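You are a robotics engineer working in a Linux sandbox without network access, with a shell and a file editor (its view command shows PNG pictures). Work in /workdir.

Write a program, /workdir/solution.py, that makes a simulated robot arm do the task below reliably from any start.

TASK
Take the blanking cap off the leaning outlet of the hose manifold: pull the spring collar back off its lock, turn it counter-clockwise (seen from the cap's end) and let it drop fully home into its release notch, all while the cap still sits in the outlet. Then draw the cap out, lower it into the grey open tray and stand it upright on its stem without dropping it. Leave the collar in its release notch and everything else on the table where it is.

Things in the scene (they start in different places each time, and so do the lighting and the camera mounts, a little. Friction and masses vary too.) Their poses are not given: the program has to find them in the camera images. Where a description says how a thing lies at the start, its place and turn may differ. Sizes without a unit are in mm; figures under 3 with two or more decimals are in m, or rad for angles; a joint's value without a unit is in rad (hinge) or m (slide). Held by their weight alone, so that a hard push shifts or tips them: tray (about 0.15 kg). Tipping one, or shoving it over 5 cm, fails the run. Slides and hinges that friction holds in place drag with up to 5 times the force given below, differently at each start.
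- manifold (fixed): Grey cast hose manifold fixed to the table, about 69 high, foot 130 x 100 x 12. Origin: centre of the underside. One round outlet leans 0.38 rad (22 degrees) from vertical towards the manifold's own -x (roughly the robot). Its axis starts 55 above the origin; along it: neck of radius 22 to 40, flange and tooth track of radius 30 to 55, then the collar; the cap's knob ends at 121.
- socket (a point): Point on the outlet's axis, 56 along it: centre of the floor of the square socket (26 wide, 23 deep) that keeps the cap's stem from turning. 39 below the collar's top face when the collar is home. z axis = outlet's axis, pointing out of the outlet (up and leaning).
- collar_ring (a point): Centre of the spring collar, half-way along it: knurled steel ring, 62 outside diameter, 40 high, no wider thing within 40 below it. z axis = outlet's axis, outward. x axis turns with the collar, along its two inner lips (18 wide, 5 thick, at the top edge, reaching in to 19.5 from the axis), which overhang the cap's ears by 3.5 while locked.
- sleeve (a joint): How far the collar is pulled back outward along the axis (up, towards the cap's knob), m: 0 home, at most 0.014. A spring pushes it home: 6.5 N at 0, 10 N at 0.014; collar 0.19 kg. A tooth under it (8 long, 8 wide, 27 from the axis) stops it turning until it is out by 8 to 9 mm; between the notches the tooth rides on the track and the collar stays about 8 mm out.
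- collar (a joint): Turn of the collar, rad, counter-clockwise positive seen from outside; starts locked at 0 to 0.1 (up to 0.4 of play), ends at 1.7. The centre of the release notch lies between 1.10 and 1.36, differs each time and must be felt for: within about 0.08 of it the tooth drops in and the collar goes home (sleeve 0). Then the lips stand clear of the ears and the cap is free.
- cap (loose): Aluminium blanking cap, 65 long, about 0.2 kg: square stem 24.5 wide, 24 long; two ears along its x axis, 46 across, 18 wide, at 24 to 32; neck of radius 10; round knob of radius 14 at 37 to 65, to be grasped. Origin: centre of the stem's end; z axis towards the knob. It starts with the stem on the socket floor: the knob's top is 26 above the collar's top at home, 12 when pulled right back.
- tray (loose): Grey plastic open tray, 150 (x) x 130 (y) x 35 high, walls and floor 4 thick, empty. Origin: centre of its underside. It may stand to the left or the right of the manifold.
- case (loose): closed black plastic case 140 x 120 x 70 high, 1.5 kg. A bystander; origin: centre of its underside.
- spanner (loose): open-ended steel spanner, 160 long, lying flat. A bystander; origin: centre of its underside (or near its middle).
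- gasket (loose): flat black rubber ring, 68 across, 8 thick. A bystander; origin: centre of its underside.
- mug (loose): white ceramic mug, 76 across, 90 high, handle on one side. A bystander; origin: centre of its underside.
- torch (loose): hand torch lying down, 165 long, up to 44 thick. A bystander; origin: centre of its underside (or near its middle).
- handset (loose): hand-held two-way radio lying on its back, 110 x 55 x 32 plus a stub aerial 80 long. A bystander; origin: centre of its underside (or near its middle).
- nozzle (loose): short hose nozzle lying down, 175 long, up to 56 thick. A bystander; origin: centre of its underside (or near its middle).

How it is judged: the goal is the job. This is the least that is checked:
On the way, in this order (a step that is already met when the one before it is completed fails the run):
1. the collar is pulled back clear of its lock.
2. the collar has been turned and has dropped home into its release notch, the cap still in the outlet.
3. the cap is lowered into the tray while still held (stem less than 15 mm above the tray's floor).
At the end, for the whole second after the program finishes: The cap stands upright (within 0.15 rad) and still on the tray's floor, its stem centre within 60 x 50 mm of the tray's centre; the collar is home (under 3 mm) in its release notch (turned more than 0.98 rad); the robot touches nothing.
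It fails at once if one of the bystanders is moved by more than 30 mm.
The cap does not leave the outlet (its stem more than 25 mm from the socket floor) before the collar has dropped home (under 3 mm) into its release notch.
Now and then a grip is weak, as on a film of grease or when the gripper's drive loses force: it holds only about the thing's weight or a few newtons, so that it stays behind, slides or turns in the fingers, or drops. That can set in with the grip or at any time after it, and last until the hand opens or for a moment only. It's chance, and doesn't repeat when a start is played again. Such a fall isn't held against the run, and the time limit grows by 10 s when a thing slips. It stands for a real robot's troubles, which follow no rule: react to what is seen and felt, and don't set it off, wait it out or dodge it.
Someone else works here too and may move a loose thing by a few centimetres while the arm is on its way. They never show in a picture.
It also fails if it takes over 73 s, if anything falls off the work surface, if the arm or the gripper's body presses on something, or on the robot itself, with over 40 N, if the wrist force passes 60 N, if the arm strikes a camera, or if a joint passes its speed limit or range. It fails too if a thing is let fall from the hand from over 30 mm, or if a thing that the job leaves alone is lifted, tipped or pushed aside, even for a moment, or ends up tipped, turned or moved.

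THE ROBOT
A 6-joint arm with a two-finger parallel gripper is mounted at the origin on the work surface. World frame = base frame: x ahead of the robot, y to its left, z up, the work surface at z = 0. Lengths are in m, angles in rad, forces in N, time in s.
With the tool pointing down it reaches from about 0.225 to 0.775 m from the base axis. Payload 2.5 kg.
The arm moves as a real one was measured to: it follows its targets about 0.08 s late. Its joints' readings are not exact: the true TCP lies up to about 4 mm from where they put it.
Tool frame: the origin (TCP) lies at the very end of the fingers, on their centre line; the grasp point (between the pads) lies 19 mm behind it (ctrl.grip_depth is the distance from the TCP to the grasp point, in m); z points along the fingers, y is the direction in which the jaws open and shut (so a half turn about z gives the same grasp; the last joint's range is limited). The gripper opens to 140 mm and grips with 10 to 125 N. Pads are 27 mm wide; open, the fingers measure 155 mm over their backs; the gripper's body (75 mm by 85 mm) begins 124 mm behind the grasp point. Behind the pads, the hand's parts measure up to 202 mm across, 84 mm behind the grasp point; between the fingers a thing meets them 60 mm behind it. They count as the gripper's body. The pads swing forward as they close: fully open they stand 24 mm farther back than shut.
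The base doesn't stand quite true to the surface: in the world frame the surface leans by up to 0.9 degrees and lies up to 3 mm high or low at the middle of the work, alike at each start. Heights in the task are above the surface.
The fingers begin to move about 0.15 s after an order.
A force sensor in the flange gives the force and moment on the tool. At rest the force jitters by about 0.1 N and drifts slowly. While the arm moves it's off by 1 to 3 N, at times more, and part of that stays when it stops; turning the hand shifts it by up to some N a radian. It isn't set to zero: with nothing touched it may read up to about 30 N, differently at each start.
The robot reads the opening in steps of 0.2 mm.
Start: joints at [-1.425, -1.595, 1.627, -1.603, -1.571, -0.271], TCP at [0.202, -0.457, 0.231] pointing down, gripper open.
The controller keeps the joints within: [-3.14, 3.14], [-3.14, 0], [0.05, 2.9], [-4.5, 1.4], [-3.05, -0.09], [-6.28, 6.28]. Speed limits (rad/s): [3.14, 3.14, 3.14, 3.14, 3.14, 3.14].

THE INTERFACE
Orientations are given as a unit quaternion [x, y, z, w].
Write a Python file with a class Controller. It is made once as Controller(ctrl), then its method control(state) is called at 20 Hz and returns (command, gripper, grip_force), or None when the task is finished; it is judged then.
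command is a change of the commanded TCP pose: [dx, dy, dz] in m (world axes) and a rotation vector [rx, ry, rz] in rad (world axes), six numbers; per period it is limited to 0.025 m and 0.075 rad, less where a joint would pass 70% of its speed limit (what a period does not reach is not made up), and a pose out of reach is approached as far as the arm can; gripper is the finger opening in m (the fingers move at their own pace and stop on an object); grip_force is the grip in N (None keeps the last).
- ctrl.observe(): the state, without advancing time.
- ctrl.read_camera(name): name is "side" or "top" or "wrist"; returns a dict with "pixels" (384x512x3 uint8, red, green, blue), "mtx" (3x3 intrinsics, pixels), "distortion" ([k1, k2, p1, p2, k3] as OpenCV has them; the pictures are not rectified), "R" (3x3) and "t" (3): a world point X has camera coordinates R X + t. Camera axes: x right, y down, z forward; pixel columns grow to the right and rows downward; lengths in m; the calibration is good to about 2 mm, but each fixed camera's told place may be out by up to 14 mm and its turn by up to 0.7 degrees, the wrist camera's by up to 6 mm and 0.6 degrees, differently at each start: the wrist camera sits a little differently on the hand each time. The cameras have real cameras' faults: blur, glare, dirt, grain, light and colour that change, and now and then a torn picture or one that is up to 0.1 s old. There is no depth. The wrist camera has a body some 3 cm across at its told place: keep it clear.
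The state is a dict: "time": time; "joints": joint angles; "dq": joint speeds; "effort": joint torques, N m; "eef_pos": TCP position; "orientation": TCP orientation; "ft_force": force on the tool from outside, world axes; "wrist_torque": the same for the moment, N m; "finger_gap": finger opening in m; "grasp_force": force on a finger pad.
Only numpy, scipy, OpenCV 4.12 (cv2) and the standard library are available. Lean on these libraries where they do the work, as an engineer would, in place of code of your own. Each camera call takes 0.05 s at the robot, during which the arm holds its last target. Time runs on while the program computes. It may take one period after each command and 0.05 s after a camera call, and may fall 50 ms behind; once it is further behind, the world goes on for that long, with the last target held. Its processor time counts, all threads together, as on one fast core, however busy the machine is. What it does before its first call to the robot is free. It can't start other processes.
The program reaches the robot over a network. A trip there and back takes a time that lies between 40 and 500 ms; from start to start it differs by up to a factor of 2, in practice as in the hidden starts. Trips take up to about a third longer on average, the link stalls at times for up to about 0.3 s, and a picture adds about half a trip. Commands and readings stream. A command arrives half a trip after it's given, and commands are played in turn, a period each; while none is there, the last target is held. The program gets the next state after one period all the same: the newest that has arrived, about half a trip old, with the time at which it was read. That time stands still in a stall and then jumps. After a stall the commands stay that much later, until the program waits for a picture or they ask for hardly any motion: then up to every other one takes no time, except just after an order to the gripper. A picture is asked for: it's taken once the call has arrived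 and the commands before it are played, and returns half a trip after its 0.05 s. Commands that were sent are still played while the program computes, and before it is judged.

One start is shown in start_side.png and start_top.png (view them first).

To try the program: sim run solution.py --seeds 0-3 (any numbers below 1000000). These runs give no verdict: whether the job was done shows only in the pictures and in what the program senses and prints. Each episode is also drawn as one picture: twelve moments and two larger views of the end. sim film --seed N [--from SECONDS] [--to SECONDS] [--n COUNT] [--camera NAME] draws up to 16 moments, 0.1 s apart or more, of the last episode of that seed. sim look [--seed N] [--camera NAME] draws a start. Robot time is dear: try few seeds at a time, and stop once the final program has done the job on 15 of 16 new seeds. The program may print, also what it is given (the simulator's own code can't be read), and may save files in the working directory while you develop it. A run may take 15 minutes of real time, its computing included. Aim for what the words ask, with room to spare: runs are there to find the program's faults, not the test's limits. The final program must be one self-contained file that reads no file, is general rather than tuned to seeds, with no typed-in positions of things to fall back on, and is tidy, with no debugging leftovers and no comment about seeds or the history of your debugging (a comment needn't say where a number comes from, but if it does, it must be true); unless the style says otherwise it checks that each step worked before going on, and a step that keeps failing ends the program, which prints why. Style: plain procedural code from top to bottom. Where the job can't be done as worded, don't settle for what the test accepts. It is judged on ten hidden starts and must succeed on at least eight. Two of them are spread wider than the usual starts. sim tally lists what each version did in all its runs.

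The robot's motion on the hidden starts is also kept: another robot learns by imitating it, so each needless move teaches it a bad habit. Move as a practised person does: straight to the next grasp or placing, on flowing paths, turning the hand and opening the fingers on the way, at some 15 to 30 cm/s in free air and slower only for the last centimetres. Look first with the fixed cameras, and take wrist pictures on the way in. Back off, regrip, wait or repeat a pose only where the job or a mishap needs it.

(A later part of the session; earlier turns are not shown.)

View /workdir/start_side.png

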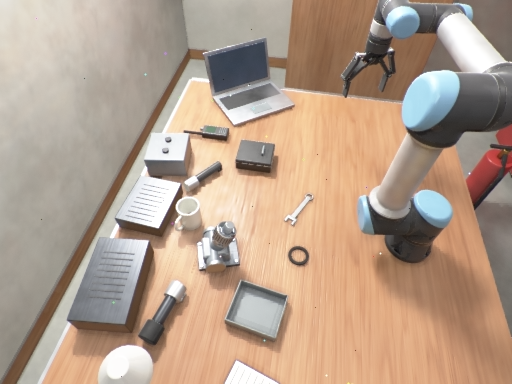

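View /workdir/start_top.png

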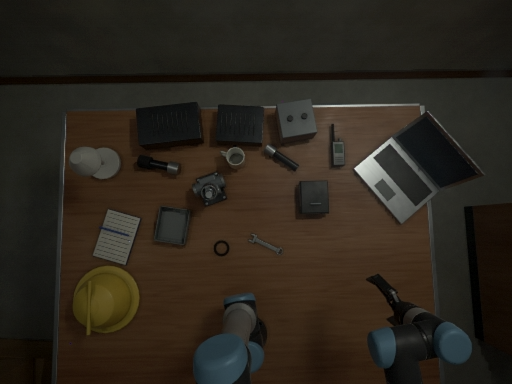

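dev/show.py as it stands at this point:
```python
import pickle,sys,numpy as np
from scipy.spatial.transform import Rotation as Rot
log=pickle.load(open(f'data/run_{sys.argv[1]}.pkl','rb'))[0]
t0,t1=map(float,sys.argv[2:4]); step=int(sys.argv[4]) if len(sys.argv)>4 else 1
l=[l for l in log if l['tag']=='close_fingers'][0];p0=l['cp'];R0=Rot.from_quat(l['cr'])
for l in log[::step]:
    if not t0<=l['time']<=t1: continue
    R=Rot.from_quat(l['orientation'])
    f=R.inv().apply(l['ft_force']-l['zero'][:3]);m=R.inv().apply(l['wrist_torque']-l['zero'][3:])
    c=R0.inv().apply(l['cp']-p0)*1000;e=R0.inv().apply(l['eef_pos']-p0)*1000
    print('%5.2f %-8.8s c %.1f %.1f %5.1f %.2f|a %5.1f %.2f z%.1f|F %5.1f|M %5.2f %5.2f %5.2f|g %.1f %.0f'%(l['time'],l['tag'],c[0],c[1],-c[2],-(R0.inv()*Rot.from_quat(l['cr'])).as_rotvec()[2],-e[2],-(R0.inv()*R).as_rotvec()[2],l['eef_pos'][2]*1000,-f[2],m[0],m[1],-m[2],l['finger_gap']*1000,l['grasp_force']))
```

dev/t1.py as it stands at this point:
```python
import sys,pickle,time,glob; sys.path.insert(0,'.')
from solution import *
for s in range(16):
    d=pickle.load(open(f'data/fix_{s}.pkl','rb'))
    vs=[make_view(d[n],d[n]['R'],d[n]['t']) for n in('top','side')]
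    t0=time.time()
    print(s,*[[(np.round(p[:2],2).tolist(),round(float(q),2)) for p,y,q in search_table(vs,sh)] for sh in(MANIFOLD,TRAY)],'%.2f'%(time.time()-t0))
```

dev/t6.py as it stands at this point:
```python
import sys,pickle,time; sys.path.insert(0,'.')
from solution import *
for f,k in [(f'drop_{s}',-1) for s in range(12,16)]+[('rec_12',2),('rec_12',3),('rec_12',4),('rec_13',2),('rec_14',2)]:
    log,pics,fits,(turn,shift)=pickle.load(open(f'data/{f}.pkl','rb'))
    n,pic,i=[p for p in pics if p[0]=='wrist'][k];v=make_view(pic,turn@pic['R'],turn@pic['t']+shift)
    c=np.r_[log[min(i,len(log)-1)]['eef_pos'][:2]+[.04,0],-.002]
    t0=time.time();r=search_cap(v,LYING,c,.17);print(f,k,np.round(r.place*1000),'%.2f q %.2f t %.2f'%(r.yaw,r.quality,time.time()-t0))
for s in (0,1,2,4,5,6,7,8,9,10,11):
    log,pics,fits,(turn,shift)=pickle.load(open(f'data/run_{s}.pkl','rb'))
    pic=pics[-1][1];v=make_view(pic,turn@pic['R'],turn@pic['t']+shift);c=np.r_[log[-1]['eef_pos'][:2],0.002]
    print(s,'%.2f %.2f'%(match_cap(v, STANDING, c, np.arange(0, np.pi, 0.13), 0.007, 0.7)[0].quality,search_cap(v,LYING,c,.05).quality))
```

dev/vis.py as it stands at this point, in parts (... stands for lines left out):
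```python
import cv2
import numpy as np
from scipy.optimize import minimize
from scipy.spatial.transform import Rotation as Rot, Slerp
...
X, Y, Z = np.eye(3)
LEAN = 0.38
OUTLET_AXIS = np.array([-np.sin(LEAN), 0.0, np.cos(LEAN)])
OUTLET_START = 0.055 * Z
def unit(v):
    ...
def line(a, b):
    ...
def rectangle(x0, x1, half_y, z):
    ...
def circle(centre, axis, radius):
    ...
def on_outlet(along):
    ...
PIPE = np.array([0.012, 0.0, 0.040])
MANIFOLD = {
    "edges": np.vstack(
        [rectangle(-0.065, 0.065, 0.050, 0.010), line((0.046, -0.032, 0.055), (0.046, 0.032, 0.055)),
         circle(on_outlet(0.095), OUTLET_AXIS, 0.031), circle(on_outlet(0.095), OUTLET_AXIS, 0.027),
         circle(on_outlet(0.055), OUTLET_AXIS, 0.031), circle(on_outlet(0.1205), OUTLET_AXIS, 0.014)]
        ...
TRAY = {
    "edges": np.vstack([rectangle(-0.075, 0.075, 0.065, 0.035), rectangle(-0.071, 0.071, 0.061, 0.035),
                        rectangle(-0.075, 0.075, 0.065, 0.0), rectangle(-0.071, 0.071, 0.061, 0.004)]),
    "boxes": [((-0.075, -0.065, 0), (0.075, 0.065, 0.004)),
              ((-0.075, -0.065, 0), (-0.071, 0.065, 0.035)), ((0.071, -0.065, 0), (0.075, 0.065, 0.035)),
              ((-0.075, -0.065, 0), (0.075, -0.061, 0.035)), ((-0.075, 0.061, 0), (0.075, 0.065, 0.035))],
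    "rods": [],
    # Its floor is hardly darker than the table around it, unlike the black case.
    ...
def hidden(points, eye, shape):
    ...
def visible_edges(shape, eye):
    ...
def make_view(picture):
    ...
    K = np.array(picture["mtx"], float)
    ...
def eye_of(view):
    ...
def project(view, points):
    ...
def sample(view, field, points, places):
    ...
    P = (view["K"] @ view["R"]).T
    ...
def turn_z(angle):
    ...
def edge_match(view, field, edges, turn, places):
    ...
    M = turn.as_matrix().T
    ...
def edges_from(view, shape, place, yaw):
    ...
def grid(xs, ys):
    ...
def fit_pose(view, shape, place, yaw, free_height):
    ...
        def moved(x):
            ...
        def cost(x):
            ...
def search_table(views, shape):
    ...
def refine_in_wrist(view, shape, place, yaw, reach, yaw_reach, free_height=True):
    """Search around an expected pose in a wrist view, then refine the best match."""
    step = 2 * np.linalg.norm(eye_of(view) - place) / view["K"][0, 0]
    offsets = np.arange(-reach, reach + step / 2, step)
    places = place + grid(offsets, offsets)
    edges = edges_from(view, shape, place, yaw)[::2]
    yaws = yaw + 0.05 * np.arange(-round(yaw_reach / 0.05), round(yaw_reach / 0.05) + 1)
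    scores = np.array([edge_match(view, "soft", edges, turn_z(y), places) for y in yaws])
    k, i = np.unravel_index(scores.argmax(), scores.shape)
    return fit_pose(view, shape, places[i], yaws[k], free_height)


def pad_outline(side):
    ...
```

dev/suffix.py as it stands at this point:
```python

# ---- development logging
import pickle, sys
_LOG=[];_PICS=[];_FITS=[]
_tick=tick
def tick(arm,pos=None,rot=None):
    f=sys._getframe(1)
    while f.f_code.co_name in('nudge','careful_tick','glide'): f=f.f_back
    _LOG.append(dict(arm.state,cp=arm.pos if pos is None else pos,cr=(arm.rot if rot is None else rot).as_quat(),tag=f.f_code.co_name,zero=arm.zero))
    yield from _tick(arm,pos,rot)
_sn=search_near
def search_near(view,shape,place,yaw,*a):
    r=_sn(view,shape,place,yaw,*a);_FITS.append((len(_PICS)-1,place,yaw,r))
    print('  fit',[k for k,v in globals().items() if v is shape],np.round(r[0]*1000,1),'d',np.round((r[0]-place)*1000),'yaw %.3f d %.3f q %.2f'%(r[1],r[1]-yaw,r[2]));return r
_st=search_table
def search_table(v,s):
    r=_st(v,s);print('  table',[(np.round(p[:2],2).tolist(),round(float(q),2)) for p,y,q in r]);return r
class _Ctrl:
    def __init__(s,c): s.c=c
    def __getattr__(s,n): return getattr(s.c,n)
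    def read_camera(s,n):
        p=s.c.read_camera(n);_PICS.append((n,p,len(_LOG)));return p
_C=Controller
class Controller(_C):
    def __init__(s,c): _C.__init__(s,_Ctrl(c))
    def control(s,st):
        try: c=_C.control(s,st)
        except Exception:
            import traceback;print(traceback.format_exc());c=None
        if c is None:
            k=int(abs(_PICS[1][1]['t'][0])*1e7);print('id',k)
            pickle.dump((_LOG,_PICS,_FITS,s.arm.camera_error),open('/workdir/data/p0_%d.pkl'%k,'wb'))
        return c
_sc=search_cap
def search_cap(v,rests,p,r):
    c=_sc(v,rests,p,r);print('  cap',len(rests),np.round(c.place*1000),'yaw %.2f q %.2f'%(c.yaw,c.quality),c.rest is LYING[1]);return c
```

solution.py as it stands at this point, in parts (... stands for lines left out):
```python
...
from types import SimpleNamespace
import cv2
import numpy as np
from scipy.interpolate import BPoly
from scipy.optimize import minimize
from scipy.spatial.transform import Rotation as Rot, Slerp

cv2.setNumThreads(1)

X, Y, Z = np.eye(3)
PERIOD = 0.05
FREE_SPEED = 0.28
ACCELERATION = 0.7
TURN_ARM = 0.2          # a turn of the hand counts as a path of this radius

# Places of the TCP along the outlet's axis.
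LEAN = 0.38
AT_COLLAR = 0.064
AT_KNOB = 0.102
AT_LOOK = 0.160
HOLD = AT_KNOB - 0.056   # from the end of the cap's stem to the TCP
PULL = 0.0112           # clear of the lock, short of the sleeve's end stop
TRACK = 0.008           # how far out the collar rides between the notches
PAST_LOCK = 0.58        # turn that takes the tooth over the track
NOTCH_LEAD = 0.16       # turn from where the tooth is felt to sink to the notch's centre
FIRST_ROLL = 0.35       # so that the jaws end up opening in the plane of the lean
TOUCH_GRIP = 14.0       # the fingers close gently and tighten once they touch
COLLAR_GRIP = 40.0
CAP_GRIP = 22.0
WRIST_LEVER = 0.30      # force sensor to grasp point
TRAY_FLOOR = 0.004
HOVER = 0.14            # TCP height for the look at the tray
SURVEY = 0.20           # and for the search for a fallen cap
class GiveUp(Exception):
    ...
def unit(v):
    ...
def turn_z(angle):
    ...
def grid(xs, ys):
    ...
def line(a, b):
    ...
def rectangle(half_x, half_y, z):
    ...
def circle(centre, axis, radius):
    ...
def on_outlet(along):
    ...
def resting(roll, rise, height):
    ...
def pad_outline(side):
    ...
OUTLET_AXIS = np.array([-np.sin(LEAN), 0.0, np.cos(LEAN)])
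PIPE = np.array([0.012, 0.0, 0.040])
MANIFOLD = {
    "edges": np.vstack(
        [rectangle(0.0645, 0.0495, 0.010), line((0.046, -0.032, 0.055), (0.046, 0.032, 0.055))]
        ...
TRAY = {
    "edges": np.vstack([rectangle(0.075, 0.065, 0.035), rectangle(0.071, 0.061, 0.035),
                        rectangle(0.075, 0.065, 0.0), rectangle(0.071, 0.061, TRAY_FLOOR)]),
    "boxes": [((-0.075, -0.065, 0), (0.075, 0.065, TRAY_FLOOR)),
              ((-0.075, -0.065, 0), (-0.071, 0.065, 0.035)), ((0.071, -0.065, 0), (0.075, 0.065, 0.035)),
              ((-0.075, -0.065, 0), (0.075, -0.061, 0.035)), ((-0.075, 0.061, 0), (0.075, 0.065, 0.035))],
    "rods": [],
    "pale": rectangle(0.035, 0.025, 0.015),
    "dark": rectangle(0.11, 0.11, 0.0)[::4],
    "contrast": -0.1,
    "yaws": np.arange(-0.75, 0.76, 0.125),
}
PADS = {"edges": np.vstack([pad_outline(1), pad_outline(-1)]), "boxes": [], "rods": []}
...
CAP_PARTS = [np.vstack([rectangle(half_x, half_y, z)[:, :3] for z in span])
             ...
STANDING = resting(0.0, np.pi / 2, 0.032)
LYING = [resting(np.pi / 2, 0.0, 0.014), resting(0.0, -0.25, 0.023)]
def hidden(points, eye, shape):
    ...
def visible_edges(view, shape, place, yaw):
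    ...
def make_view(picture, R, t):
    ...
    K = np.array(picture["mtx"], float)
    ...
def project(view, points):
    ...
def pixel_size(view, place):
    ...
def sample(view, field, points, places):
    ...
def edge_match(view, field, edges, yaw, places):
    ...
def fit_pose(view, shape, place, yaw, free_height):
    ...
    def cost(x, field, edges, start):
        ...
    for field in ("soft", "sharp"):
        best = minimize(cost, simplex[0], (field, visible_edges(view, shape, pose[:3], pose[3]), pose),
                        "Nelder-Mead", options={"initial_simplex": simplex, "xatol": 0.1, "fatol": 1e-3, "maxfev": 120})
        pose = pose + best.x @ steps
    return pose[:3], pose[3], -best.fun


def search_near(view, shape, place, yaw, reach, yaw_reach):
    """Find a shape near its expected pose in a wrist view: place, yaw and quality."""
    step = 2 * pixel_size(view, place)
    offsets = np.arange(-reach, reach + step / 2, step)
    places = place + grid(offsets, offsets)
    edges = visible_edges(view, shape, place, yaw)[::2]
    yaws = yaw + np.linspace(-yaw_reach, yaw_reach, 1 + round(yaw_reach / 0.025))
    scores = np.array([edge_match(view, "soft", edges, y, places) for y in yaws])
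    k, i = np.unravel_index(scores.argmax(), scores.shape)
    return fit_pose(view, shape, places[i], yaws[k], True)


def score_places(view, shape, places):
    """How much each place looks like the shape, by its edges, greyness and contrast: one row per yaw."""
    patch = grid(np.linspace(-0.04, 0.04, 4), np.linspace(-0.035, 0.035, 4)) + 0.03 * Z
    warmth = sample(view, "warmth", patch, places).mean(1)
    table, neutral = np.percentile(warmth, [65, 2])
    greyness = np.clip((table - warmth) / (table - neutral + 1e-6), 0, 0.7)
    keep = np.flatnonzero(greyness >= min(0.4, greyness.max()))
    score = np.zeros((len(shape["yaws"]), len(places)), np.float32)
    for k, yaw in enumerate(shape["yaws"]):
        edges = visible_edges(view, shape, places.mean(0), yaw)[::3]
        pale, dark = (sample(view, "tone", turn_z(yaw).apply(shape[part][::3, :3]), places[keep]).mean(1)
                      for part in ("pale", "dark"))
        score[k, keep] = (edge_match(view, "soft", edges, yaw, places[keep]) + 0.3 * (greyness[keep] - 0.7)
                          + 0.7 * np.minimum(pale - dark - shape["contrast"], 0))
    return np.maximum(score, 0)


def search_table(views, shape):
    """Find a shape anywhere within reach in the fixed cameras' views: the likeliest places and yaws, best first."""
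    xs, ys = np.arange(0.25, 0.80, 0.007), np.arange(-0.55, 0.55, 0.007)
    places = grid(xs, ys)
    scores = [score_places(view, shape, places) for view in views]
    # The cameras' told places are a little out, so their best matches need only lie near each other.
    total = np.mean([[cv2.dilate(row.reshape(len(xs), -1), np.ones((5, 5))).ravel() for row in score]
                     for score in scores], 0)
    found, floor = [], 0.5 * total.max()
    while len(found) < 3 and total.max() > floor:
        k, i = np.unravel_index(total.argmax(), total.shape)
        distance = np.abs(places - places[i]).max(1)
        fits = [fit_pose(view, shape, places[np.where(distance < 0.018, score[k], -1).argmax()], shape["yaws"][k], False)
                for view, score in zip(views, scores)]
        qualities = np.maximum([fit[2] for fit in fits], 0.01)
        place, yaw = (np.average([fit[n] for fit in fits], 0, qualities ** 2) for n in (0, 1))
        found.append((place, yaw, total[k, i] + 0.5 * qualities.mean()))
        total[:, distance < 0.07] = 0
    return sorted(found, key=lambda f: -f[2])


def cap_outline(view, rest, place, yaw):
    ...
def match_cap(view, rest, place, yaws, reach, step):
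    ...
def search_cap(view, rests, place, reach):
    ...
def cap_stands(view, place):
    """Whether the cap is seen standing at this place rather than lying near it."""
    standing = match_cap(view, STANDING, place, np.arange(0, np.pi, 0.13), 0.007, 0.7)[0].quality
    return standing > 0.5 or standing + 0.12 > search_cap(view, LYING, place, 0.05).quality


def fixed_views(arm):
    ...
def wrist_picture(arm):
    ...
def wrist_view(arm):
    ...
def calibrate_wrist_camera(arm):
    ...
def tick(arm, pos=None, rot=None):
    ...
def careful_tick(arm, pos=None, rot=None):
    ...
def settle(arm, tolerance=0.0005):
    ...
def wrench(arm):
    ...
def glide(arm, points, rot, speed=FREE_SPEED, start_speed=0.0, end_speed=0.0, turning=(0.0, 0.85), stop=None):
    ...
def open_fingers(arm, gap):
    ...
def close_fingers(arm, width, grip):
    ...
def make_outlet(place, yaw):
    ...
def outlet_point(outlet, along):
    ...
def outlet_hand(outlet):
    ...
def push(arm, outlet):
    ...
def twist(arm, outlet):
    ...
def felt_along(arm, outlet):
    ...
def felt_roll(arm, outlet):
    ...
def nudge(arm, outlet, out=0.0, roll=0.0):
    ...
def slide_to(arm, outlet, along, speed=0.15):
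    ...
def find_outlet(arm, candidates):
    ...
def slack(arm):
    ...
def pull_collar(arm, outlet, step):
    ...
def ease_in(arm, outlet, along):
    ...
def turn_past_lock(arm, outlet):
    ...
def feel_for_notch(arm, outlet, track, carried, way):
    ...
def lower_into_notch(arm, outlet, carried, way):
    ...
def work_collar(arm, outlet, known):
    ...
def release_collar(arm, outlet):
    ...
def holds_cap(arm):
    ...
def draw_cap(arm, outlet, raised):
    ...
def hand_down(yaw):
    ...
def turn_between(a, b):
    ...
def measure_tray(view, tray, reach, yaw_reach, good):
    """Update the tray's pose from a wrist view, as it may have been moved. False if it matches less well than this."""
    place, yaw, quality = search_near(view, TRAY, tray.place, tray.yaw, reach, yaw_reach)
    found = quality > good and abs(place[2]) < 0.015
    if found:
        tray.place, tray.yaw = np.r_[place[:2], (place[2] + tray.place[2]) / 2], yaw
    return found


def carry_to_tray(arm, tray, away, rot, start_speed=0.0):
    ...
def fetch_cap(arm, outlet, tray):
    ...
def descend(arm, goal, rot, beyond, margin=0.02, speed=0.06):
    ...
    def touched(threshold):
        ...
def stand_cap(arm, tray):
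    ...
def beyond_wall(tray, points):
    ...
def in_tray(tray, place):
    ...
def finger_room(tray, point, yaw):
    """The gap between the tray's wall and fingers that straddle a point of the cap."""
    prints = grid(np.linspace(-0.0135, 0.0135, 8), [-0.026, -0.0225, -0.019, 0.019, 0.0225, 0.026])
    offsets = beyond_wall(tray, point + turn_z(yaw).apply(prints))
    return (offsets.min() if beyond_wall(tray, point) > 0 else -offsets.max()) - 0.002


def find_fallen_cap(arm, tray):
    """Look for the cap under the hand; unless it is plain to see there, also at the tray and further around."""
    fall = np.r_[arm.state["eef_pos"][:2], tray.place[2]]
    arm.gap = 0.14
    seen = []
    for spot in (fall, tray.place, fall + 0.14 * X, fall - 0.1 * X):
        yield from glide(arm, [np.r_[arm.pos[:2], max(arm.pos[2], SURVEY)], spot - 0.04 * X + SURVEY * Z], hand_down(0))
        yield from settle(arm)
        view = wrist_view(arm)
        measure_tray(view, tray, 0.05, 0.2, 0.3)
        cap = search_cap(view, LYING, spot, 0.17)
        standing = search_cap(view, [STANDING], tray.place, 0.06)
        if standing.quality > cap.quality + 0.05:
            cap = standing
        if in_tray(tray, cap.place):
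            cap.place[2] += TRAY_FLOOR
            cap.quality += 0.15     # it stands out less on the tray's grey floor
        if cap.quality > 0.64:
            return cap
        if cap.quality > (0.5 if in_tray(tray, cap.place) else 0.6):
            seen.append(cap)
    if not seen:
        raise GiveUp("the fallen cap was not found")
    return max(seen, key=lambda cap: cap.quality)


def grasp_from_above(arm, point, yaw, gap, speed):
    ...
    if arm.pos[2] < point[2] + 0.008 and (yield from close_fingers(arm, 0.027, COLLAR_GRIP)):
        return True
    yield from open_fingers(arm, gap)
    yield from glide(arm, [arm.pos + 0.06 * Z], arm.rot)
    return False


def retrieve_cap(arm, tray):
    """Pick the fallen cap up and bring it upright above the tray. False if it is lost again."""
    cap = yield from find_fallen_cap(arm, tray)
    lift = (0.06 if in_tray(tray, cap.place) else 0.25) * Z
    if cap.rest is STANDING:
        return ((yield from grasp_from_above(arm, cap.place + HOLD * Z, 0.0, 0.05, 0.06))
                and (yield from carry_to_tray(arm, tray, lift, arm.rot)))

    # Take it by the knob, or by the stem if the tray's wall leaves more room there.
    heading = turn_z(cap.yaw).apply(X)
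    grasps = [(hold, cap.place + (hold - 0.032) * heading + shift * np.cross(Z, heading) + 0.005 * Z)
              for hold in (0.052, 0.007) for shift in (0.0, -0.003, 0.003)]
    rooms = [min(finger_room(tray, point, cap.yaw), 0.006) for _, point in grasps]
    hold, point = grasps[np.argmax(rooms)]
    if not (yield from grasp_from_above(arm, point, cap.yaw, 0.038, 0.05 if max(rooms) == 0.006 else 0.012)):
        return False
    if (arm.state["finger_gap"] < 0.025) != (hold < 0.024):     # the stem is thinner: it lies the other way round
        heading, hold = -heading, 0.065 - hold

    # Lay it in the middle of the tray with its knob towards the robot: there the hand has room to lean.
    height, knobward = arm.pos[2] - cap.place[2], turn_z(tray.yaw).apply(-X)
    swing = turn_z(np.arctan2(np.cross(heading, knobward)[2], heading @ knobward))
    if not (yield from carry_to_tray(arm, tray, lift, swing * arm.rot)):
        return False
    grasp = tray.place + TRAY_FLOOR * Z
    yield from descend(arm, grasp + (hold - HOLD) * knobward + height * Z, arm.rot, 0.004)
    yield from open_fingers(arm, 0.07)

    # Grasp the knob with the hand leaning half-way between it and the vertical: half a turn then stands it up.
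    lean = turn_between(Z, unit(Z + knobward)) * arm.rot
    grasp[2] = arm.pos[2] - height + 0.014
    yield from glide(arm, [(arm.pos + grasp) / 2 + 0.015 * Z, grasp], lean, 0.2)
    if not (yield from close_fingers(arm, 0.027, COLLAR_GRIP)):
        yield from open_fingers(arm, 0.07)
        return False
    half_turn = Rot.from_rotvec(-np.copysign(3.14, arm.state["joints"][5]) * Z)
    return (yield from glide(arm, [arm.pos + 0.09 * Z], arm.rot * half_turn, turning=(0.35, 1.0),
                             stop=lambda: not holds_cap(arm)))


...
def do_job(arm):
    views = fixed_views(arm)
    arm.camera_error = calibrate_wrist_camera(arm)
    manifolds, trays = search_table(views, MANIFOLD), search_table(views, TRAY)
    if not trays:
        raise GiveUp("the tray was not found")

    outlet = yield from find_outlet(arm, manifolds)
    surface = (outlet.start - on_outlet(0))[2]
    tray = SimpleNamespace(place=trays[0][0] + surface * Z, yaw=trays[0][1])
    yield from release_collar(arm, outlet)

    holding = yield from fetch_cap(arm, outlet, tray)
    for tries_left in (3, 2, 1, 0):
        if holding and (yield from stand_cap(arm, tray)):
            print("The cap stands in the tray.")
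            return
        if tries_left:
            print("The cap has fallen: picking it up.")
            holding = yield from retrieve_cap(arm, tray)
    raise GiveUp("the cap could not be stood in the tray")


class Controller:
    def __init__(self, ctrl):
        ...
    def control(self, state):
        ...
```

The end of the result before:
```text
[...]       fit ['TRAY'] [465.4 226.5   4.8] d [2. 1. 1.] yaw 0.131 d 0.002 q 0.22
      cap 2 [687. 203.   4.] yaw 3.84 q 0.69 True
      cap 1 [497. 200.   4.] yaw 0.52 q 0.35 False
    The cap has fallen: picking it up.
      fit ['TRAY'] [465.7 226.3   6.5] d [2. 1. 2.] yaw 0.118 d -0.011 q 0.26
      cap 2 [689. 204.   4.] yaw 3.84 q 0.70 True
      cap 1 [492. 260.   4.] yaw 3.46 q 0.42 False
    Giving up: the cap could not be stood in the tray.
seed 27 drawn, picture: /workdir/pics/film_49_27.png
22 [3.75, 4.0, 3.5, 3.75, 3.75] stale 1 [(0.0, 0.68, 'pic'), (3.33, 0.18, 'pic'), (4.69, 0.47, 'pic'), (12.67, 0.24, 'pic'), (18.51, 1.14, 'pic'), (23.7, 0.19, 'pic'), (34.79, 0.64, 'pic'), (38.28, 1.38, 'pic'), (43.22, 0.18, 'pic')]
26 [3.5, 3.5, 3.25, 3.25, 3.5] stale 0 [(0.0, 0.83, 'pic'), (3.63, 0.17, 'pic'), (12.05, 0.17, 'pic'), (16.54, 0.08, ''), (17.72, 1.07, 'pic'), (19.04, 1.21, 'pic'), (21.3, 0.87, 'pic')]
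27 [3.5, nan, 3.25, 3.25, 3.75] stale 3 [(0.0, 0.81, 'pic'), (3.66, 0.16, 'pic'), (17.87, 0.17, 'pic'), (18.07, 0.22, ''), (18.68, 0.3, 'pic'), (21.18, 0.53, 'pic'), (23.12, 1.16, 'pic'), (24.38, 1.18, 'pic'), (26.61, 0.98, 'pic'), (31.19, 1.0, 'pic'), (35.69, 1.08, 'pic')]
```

```bash
cd /workdir; for s in 22 26 27; do cp data/run_$s.pkl data/rec_$s.pkl; done; python3 -c "
import cv2,numpy as np,pickle
rows=[]
for s,ks in ((22,(3,4,6,7)),(26,(2,3,4,6)),(27,(2,3,5,7))):
  W=[p['pixels'][:,:,::-1] for n,p,i in pickle.load(open(f'data/run_{s}.pkl','rb'))[1] if n=='wrist']
  rows.append(np.hstack([W[k] for k in ks]))
cv2.imwrite('dev/m.png',np.vstack(rows))
"; python3 dev/show.py 27 6.8 9.5
```

View /workdir/dev/m.png

```text
 6.82 _tpl     c 0.8 -0.3  11.8 1.08|a  11.2 0.93 z121.0|F -11.9|M  0.06  0.08  0.00|g 58.1 43
 6.87 _tpl     c 0.8 -0.3  11.8 1.12|a  11.2 0.97 z121.0|F -11.6|M  0.07  0.08  0.00|g 58.1 43
 6.92 _tpl     c 0.8 -0.3  11.8 1.17|a  11.2 1.02 z121.0|F -11.1|M  0.06  0.09  0.00|g 58.1 43
 6.97 _tpl     c 0.8 -0.3  11.8 1.21|a  11.2 1.06 z121.0|F -10.6|M  0.09  0.08  0.00|g 58.1 43
 7.02 _tpl     c 0.8 -0.3  11.8 1.26|a  11.2 1.11 z121.0|F -11.6|M  0.07  0.05  0.00|g 58.1 43
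 7.07 _tpl     c 0.8 -0.3  11.8 1.30|a  11.2 1.15 z121.0|F -10.9|M  0.07  0.05  0.00|g 58.1 43
 7.12 _tpl     c 0.8 -0.3  11.8 1.35|a  11.2 1.20 z121.1|F  -9.9|M  0.07  0.09  0.00|g 58.1 43
 7.17 _tpl     c 0.8 -0.3  11.8 1.39|a  11.2 1.24 z121.0|F -10.2|M  0.06  0.07  0.00|g 58.1 43
 7.22 _tpl     c 0.8 -0.3  11.8 1.44|a  11.2 1.29 z121.0|F -10.4|M  0.06  0.07  0.00|g 58.1 43
 7.27 _tpl     c 0.8 -0.4  11.8 1.48|a  11.2 1.33 z121.0|F -10.9|M  0.07  0.09  0.00|g 58.1 43
 7.32 _tpl     c 0.8 -0.4  11.8 1.53|a  11.2 1.38 z121.0|F -10.7|M  0.05  0.09  0.00|g 58.1 43
 7.37 feel_for c 0.8 -0.4  11.6 1.54|a  11.2 1.42 z121.0|F -10.9|M  0.06  0.08  0.00|g 58.1 43
 7.42 feel_for c 0.8 -0.4  11.4 1.55|a  11.2 1.47 z121.0|F -10.8|M  0.07  0.06  0.00|g 58.1 43
 7.47 feel_for c 0.8 -0.4  11.2 1.55|a  11.2 1.51 z121.0|F -10.3|M  0.10  0.07  0.01|g 58.1 43
 7.52 feel_for c 0.8 -0.4  11.0 1.56|a  11.1 1.53 z120.9|F -10.7|M  0.08  0.09  0.00|g 58.1 43
 7.57 feel_for c 0.8 -0.4  10.8 1.57|a  10.9 1.54 z120.7|F -10.9|M  0.06  0.08  0.00|g 58.1 43
 7.62 feel_for c 0.8 -0.4  10.6 1.58|a  10.7 1.55 z120.5|F -11.3|M  0.06  0.08  0.00|g 58.1 43
 7.67 feel_for c 0.8 -0.4  10.4 1.59|a  10.5 1.56 z120.4|F -11.2|M  0.05  0.09  0.00|g 58.1 43
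 7.72 feel_for c 0.8 -0.4  10.2 1.59|a  10.3 1.57 z120.2|F -11.1|M  0.06  0.07  0.00|g 58.1 43
 7.77 feel_for c 0.8 -0.4  10.0 1.60|a  10.1 1.57 z120.0|F -10.7|M  0.06  0.07  0.00|g 58.1 43
 7.82 feel_for c 0.8 -0.4   9.8 1.60|a   9.9 1.58 z119.8|F -10.6|M  0.06  0.07  0.00|g 58.1 43
 7.87 feel_for c 0.8 -0.4   9.6 1.60|a   9.7 1.59 z119.6|F -10.4|M  0.06  0.06 -0.02|g 58.1 43
 7.92 feel_for c 0.8 -0.4   9.4 1.60|a   9.5 1.60 z119.4|F -10.3|M  0.06  0.05 -0.01|g 58.1 43
 7.97 feel_for c 0.7 -0.4   9.2 1.60|a   9.3 1.60 z119.2|F -10.0|M  0.07  0.04 -0.01|g 58.1 43
 8.02 feel_for c 0.7 -0.4   9.0 1.60|a   9.2 1.60 z119.1|F  -8.2|M  0.21  0.09 -0.01|g 58.1 43
 8.07 feel_for c 0.7 -0.5   8.8 1.60|a   9.0 1.60 z119.0|F  -4.8|M  0.62  0.27 -0.02|g 58.1 44
 8.12 feel_for c 0.6 -0.5   8.8 1.62|a   8.9 1.60 z118.9|F  -1.2|M  1.00  0.45 -0.00|g 58.1 44
 8.17 feel_for c 0.5 -0.5   8.7 1.64|a   8.8 1.60 z118.8|F   1.9|M  1.38  0.63 -0.00|g 58.1 44
 8.22 feel_for c 0.4 -0.6   8.7 1.66|a   8.7 1.60 z118.7|F   4.2|M  1.51  0.78 -0.03|g 58.1 44
 8.27 feel_for c 0.3 -0.6   8.7 1.68|a   8.7 1.62 z118.7|F   4.8|M  1.53  0.82  0.00|g 58.1 44
 8.32 feel_for c 0.2 -0.7   8.7 1.70|a   8.7 1.64 z118.7|F   4.2|M  1.37  0.75  0.00|g 58.1 44
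 8.37 feel_for c 0.1 -0.7   8.7 1.72|a   8.7 1.65 z118.7|F   3.9|M  1.13  0.61  0.00|g 58.1 44
 8.42 feel_for c 0.0 -0.8   8.7 1.74|a   8.7 1.67 z118.7|F   3.2|M  0.86  0.48 -0.04|g 58.1 44
 8.47 feel_for c -0.0 -0.8   8.7 1.76|a   8.8 1.69 z118.7|F   2.3|M  0.59  0.41 -0.43|g 58.1 45
 8.52 feel_for c -0.0 -0.8   8.7 1.78|a   8.8 1.71 z118.7|F   1.9|M  0.37  0.41 -0.83|g 58.1 45
 8.57 open_fin c -0.0 -0.8   8.7 1.78|a   8.8 1.73 z118.7|F   1.8|M  0.21  0.42 -1.25|g 58.1 46
 8.62 open_fin c -0.0 -0.8   8.7 1.78|a   8.8 1.75 z118.7|F   2.2|M  0.08  0.46 -1.70|g 58.2 46
 8.67 open_fin c -0.0 -0.8   8.7 1.78|a   8.8 1.77 z118.7|F   2.6|M -0.00  0.47 -2.06|g 58.2 47
 8.72 open_fin c -0.0 -0.8   8.7 1.78|a   8.8 1.78 z118.7|F   2.4|M -0.05  0.51 -2.22|g 58.2 47
 8.77 open_fin c -0.0 -0.8   8.7 1.78|a   8.7 1.78 z118.7|F  -2.5|M  0.50 -0.02 -1.60|g 59.0 27
 8.82 slide_to c -0.0 -0.8   8.4 1.78|a   8.7 1.78 z118.5|F  -0.0|M  0.00  0.00 -0.00|g 70.1 0
 8.87 slide_to c -0.0 -0.8   8.0 1.77|a   8.7 1.78 z118.6|F  -0.2|M -0.01 -0.00 -0.00|g 75.8 0
 8.92 slide_to c -0.0 -0.8   7.6 1.75|a   8.7 1.78 z118.6|F  -0.2|M  0.00 -0.01  0.00|g 76.0 0
 8.97 slide_to c -0.0 -0.8   7.2 1.72|a   8.5 1.78 z118.4|F  -0.0|M -0.01 -0.00 -0.00|g 76.0 0
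 9.02 slide_to c -0.0 -0.8   6.8 1.68|a   8.2 1.77 z118.1|F   0.1|M -0.03  0.00  0.01|g 76.0 0
 9.07 slide_to c -0.0 -0.8   6.4 1.65|a   7.8 1.75 z117.7|F   0.8|M -0.02  0.01 -0.01|g 76.0 0
 9.12 slide_to c -0.0 -0.8   6.1 1.61|a   7.4 1.73 z117.4|F   0.9|M -0.03  0.03  0.00|g 76.0 0
 9.17 slide_to c -0.0 -0.8   5.7 1.58|a   6.9 1.70 z117.0|F   0.2|M -0.03  0.00 -0.01|g 76.0 0
 9.22 slide_to c -0.0 -0.8   5.4 1.54|a   6.5 1.66 z116.6|F   0.3|M -0.04  0.02 -0.00|g 76.0 0
 9.27 slide_to c -0.0 -0.8   5.1 1.51|a   6.2 1.63 z116.3|F   0.4|M -0.03  0.01 -0.01|g 76.0 0
 9.32 slide_to c -0.0 -0.8   4.8 1.47|a   5.9 1.59 z116.0|F   0.5|M -0.04  0.00  0.00|g 76.0 0
 9.37 slide_to c -0.0 -0.8   4.5 1.43|a   5.5 1.55 z115.7|F   0.7|M -0.05  0.02 -0.00|g 76.0 0
 9.42 slide_to c -0.0 -0.8   4.2 1.40|a   5.3 1.52 z115.4|F   1.1|M -0.07  0.03 -0.01|g 76.0 0
 9.47 slide_to c -0.0 -0.8   3.9 1.36|a   4.9 1.48 z115.1|F   1.2|M -0.05  0.04 -0.01|g 76.0 0
```

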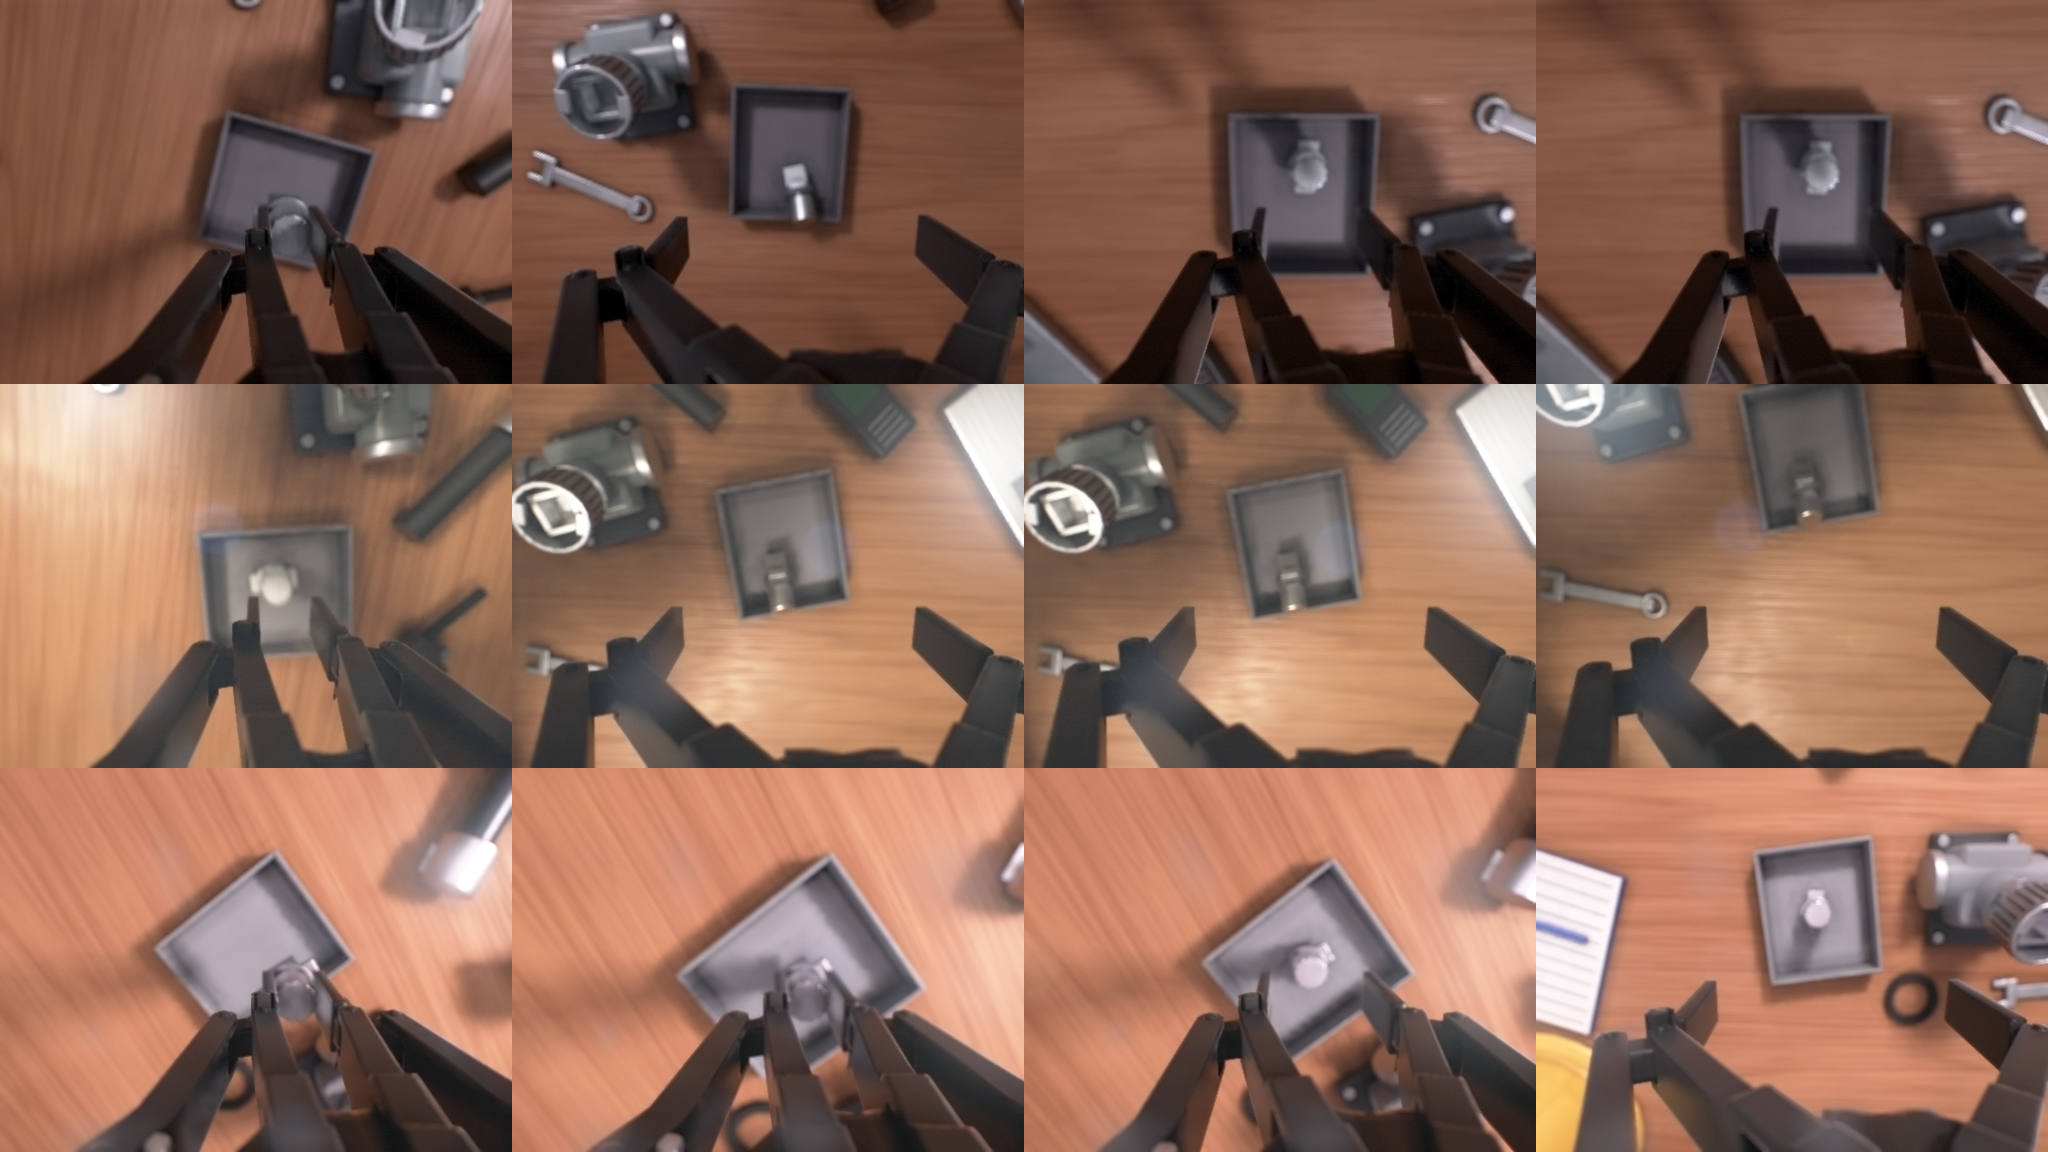

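```bash
cd /workdir; cat > dev/t7.py <<'E'
import sys,pickle,time,glob; sys.path.insert(0,'.')
from solution import *
ring=circle(0.0645*Z,Z,0.014)
def knob(v,c):
    o=np.arange(-.005,.0051,.0007)
    return edge_match(v,'sharp',ring,0,c+grid(o,o)).max()
def load(f):
    log,pics,fits,(turn,shift)=pickle.load(open(f'data/{f}.pkl','rb'))
    return log,[(make_view(p,turn@p['R'],turn@p['t']+shift),i) for n,p,i in pics if n=='wrist']
for f,k in [(f'run_{s}',-1) for s in (0,1,2,4,5,6,7,8,9,10,11,20,23,24,25)]+[('rec_27',4),('rec_27',5),('rec_22',6),('rec_22',-1),('rec_13',4),('rec_13',-1),('rec_14',-1)]:
    log,W=load(f);v,i=W[k];c=np.r_[log[min(i,len(log)-1)]['eef_pos'][:2],0.001]
    print(f,k,'%.2f sil %.2f'%(knob(v,c),match_cap(v, STANDING, c, np.arange(0, np.pi, 0.13), 0.007, 0.7)[0].quality),'off',['%.2f'%knob(v,c+d) for d in (.015*X,.03*X,-.03*X,.03*Y,-.03*Y)])
for f,k in [(f'drop_{s}',-1) for s in range(12,16)]+[('rec_22',4)]:
    log,W=load(f);v,i=W[k];c=np.r_[log[min(i,len(log)-1)]['eef_pos'][:2]+[.03,0],-0.002]
    cap=search_cap(v,LYING,c,.12);h=turn_z(cap.yaw).apply(X)
    print(f,['%.2f'%knob(v,cap.place+k*h) for k in (-.055,-.045,-.035,-.025,0,.02)])
E
OMP_NUM_THREADS=1 python3 dev/t7.py
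```

```text
run_0 -1 0.46 sil 0.65 off ['0.05', '0.19', '0.04', '0.14', '0.09']
run_1 -1 0.53 sil 0.52 off ['0.15', '0.13', '0.04', '0.05', '0.17']
run_2 -1 0.53 sil 0.62 off ['0.16', '0.08', '0.15', '0.05', '0.17']
run_4 -1 0.38 sil 0.63 off ['0.08', '0.16', '0.22', '0.09', '0.02']
run_5 -1 0.44 sil 0.59 off ['0.10', '0.07', '0.21', '0.03', '0.21']
run_6 -1 0.44 sil 0.47 off ['0.01', '0.09', '0.09', '0.02', '0.05']
run_7 -1 0.49 sil 0.55 off ['0.19', '0.04', '0.17', '0.06', '0.09']
run_8 -1 0.45 sil 0.61 off ['0.08', '0.19', '0.04', '0.21', '0.08']
run_9 -1 0.43 sil 0.34 off ['0.11', '0.06', '0.15', '0.04', '0.09']
run_10 -1 0.56 sil 0.72 off ['0.16', '0.01', '0.20', '0.13', '0.08']
run_11 -1 0.48 sil 0.30 off ['0.01', '0.11', '0.20', '0.06', '0.05']
run_20 -1 0.45 sil 0.61 off ['0.04', '0.11', '0.15', '0.28', '0.09']
run_23 -1 0.42 sil 0.53 off ['0.20', '0.04', '0.15', '0.07', '0.14']
run_24 -1 0.40 sil 0.64 off ['0.10', '0.07', '0.21', '0.17', '0.07']
run_25 -1 0.44 sil 0.34 off ['0.19', '0.09', '0.18', '0.08', '0.09']
rec_27 4 0.42 sil 0.16 off ['0.12', '0.15', '0.21', '-0.02', '0.06']
rec_27 5 0.44 sil 0.17 off ['0.12', '0.15', '0.21', '-0.01', '0.06']
rec_22 6 0.07 sil 0.05 off ['0.10', '-0.02', '0.42', '0.02', '0.06']
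rec_22 -1 0.56 sil 0.70 off ['0.22', '0.06', '0.11', '0.09', '0.12']
rec_13 4 0.49 sil 0.20 off ['0.01', '0.13', '0.12', '0.26', '0.25']
rec_13 -1 0.60 sil 0.66 off ['0.17', '0.03', '0.12', '0.05', '0.15']
rec_14 -1 0.54 sil 0.62 off ['0.07', '0.00', '0.20', '0.07', '0.16']
drop_12 ['-0.04', '0.21', '0.32', '0.29', '0.30', '-0.03']
drop_13 ['0.06', '0.02', '0.19', '0.30', '0.14', '0.09']
drop_14 ['0.05', '0.10', '0.05', '0.24', '0.10', '0.20']
drop_15 ['0.11', '0.17', '0.17', '0.18', '0.31', '0.26']
rec_22 ['0.09', '0.15', '0.44', '0.59', '0.35', '0.16']
```

```bash
cd /workdir; python3 - <<'E'
s=open('solution.py').read()
def rep(a,b):
    global s
    assert s.count(a)==1,a
    s=s.replace(a,b)
def cut(a,b,new=''):
    global s
    i=s.index(a);j=s.index(b,i);s=s[:i]+new+s[j:]
rep('''    return standing > 0.5 or standing + 0.12 > search_cap(view, LYING, place, 0.05).quality
''','''    if standing > 0.5:
        return True
    offsets = np.arange(-0.006, 0.0061, 0.0007)
    knob = edge_match(view, "sharp", circle(0.0645 * Z, Z, 0.014), 0.0, place + grid(offsets, offsets)).max()
    return knob > 0.22 and search_cap(view, LYING, place, 0.05).quality < 0.58
''')
rep('"""Whether the cap is seen standing at this place rather than lying near it."""','"""Whether the cap is seen standing at this place: by its outline or, if that is faint, by the rim of its knob."""')
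rep("def search_near(view, shape, place, yaw, reach, yaw_reach):","def search_near(view, shape, place, yaw, reach, yaw_reach, free_height=True):")
rep("places[i], yaws[k], True)","places[i], yaws[k], free_height)")
rep('''tray.yaw, reach, yaw_reach)
    found = quality > good and abs(place[2]) < 0.015
    if found:
        tray.place, tray.yaw = np.r_[place[:2], (place[2] + tray.place[2]) / 2], yaw
    return found
''','''tray.yaw, reach, yaw_reach, free_height=False)
    if quality > good:
        tray.place, tray.yaw = place, yaw
    return quality > good
''')
cut("def score_places","    score = np.zeros",'''def greyness(view, patch, places):
    """How grey the patch is at each of the places: 0 like the table, 1 like the greyest things on it."""
    table, neutral = np.percentile(sample(view, "warmth", patch, grid(REACH_X[::3], REACH_Y[::3])).mean(1), [65, 2])
    return (table - sample(view, "warmth", patch, places).mean(1)) / (table - neutral + 1e-6)


def score_places(view, shape, places):
    """How much each place looks like the shape, by its edges, greyness and contrast: one row per yaw."""
    patch = grid(np.linspace(-0.04, 0.04, 4), np.linspace(-0.035, 0.035, 4)) + 0.03 * Z
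    grey = np.clip(greyness(view, patch, places), 0, 0.7)
    keep = np.flatnonzero(grey >= min(0.4, grey.max()))
''')
rep("(greyness[keep] - 0.7)","(grey[keep] - 0.7)")
rep('''    xs, ys = np.arange(0.25, 0.80, 0.007), np.arange(-0.55, 0.55, 0.007)
    places = grid(xs, ys)
''','''    places = grid(REACH_X, REACH_Y)
''')
rep("row.reshape(len(xs), -1)","row.reshape(len(REACH_X), -1)")
rep("PERIOD = 0.05\n","REACH_X, REACH_Y = np.arange(0.25, 0.80, 0.007), np.arange(-0.55, 0.55, 0.007)     # where things are looked for\nPERIOD = 0.05\n")
rep('''def find_fallen_cap(arm, tray):''','''def was_bare(views, place):
    """Whether the fixed cameras saw bare table at this place at the start."""
    patch = circle(0.02 * Z, Z, 0.008)[:, :3]
    return min(greyness(view, patch, place[None])[0] for view in views) < 0.35


def find_fallen_cap(arm, tray, start_views):''')
rep('''        if in_tray(tray, cap.place):
            cap.place[2]''','''        if beyond_wall(tray, cap.place) > 0.04 and not was_bare(start_views, cap.place):
            continue
        if in_tray(tray, cap.place):
            cap.place[2]''')
rep("def retrieve_cap(arm, tray):","def retrieve_cap(arm, tray, start_views):")
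rep("find_fallen_cap(arm, tray)\n","find_fallen_cap(arm, tray, start_views)\n")
rep("retrieve_cap(arm, tray)\n","retrieve_cap(arm, tray, views)\n")
open('solution.py','w').write(s)
E
sed -i 's/def search_near(view,shape,place,yaw,\*a):/def search_near(view,shape,place,yaw,*a,**k):/; s/r=_sn(view,shape,place,yaw,\*a)/r=_sn(view,shape,place,yaw,*a,**k)/' dev/suffix.py
cat > dev/t8.py <<'E'
import sys,pickle,time,glob; sys.path.insert(0,'.')
from solution import *
def load(f):
    log,pics,fits,(turn,shift)=pickle.load(open(f'data/{f}.pkl','rb'))
    return log,[make_view(p,turn@p['R'],turn@p['t']+shift) for n,p,i in pics if n=='wrist'],[make_view(p,p['R'],p['t']) for n,p,i in pics[:2]],fits
for f,p in (('rec_27',(.688,.2)),('rec_12',(.424,-.079)),('rec_12',(.59,0)),('rec_26',(.695,-.2)),('drop_12',(.559,-.19)),('drop_13',(.503,-.274)),('drop_14',(.51,-.258)),('drop_15',(.58,-.2)),('rec_13',(.454,-.259)),('rec_14',(.53,-.238))):
    print(f,p,was_bare(load(f)[2],np.r_[p,0.]))
for s in (0,1,2,4,5,6,7,8,9,10,11,20,23,24,25):
    log,W,V,fits=load(f'run_{s}');i,p,y,r=[x for x in fits if abs(x[1][1])>.17][-1];p=np.r_[p[:2],fits[1][3][0][2]+(.002 if s<12 else 0)]
    a=search_near(W[-2],TRAY,p,y,.06,.2,False);b=search_near(W[-1],TRAY,p,y,.06,.2,False)
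    print(s,'hover q %.2f'%a[2],'vs end view',np.round((a[0]-b[0])[:2]*1000,1),'q %.2f'%b[2],'old',np.round((r[0]-b[0])[:2]*1000,1))
for f,k,c in (('rec_22',4,(.46,-.275)),('rec_26',3,(.536,-.304)),('rec_26',4,(.536,-.304)),('rec_26',6,(.536,-.304)),('rec_13',2,(.461,-.38)),('rec_14',2,(.445,-.372))):
    log,W,V,fits=load(f);v=W[k];c=np.r_[c,0];o=np.arange(-.055,.056,.002);pl=c+grid(o,o);best=[]
    for rest in LYING:
      for yaw in np.arange(0,6.28,.13):
        a,b=(sample(v,'paleness',P,pl) for P in cap_outline(v,rest,c,yaw));d=np.abs(a-b)
        sc=np.sort((d/(d+.1)).reshape(-1,8,6).mean(2),1)[:,:5].mean(1);best.append((round(float(sc.max()),2),np.round(pl[sc.argmax()]*1000).tolist(),round(float(yaw),2)))
    print(f,k,max(best))
E
OMP_NUM_THREADS=1 python3 dev/t8.py;OMP_NUM_THREADS=1 python3 dev/t1.py | cut -c1-200
```

```text
rec_27 (0.688, 0.2) False
rec_12 (0.424, -0.079) False
rec_12 (0.59, 0) False
rec_26 (0.695, -0.2) True
drop_12 (0.559, -0.19) True
drop_13 (0.503, -0.274) False
drop_14 (0.51, -0.258) True
drop_15 (0.58, -0.2) False
rec_13 (0.454, -0.259) True
rec_14 (0.53, -0.238) True
0 hover q 0.46 vs end view [-0.1 -0. ] q 0.48 old [ 1.  -2.5]
1 hover q 0.44 vs end view [-0.3 -0.3] q 0.44 old [-0.2 -0.3]
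2 hover q 0.39 vs end view [-0.2  0.2] q 0.41 old [-0.1  0.3]
4 hover q 0.33 vs end view [ 7.1 -0.8] q 0.37 old [ 8.  -0.5]
5 hover q 0.39 vs end view [ 3.6 -6. ] q 0.44 old [ 3.6 -5.7]
6 hover q 0.34 vs end view [-1.1 -1.2] q 0.36 old [-1. -1.]
7 hover q 0.33 vs end view [ 0.9 -0.7] q 0.37 old [ 5.4 -1.1]
8 hover q 0.38 vs end view [ 1.1 -0.1] q 0.42 old [ 0.7 -1.7]
9 hover q 0.30 vs end view [-0.5  0.3] q 0.40 old [-0.3 -0.4]
10 hover q 0.37 vs end view [ 0.2 -0.5] q 0.37 old [ 0.2 -0.4]
11 hover q 0.34 vs end view [-0.4  4.3] q 0.40 old [-0.2 -0.4]
20 hover q 0.35 vs end view [1.2 2.5] q 0.41 old [1.3 2.8]
23 hover q 0.42 vs end view [ 0.8 -1.7] q 0.41 old [ 0.9 -1.5]
24 hover q 0.34 vs end view [3.8 1.2] q 0.43 old [3.9 1.3]
25 hover q 0.42 vs end view [-0.3 -2.4] q 0.44 old [-0.3 -2.4]
rec_22 4 (0.68, [417.0, -292.0, 0.0], 3.51)
rec_26 3 (0.53, [481.0, -349.0, 0.0], 1.82)
rec_26 4 (0.53, [481.0, -349.0, 0.0], 1.82)
rec_26 6 (0.38, [483.0, -315.0, 0.0], 4.03)
rec_13 2 (0.55, [408.0, -429.0, 0.0], 5.85)
rec_14 2 (0.58, [494.0, -427.0, 0.0], 3.38)
0 [([0.6, 0.1], 0.34), ([0.41, 0.35], 0.26), ([0.75, 0.06], 0.18)] [([0.42, 0.35], 0.75), ([0.54, -0.29], 0.54)] 0.75
1 [([0.47, 0.14], 0.34), ([0.41, 0.34], 0.26), ([0.74, 0.1], 0.23)] [([0.4, 0.33], 0.81)] 0.74
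2 [([0.49, -0.11], 0.41), ([0.76, 0.06], 0.25)] [([0.58, -0.28], 0.61), ([0.56, 0.26], 0.41)] 0.70
3 [([0.5, -0.04], 0.36), ([0.74, 0.01], 0.23)] [([0.56, -0.33], 0.69), ([0.47, 0.24], 0.46)] 0.71
4 [([0.69, 0.09], 0.41), ([0.46, 0.27], 0.23)] [([0.48, 0.26], 0.68)] 0.59
5 [([0.46, 0.14], 0.38), ([0.75, 0.05], 0.2)] [([0.48, 0.34], 0.63), ([0.53, -0.27], 0.47), ([0.66, -0.54], 0.35)] 0.88
6 [([0.49, 0.05], 0.37), ([0.37, 0.3], 0.22), ([0.74, 0.0], 0.2)] [([0.36, 0.31], 0.72)] 0.72
7 [([0.58, 0.15], 0.41), ([0.38, 0.3], 0.27), ([0.71, 0.06], 0.2)] [([0.4, 0.29], 0.83)] 0.50
8 [([0.53, -0.01], 0.44), ([0.5, 0.28], 0.21)] [([0.5, 0.27], 0.7)] 0.50
9 [([0.6, 0.16], 0.37), ([0.44, 0.36], 0.19)] [([0.44, 0.36], 0.65)] 0.58
10 [([0.62, -0.11], 0.39)] [([0.6, -0.29], 0.55), ([0.57, 0.28], 0.42), ([0.66, -0.53], 0.34)] 0.47
11 [([0.65, -0.01], 0.34)] [([0.39, -0.41], 0.65), ([0.5, 0.29], 0.39)] 0.69
12 [([0.57, -0.02], 0.33), ([0.74, 0.1], 0.27), ([0.46, 0.54], 0.17)] [([0.44, -0.26], 0.77), ([0.46, 0.29], 0.48)] 0.60
13 [([0.55, 0.04], 0.3), ([0.77, 0.03], 0.22)] [([0.47, -0.35], 0.55), ([0.53, 0.27], 0.44), ([0.66, -0.54], 0.32)] 0.99
14 [([0.59, 0.05], 0.35), ([0.76, 0.06], 0.24), ([0.46, -0.35], 0.2)] [([0.46, -0.37], 0.79), ([0.52, 0.3], 0.48)] 0.99
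15 [([0.47, -0.0], 0.39)] [([0.58, -0.27], 0.73), ([0.52, 0.27], 0.53)] 0.71
```

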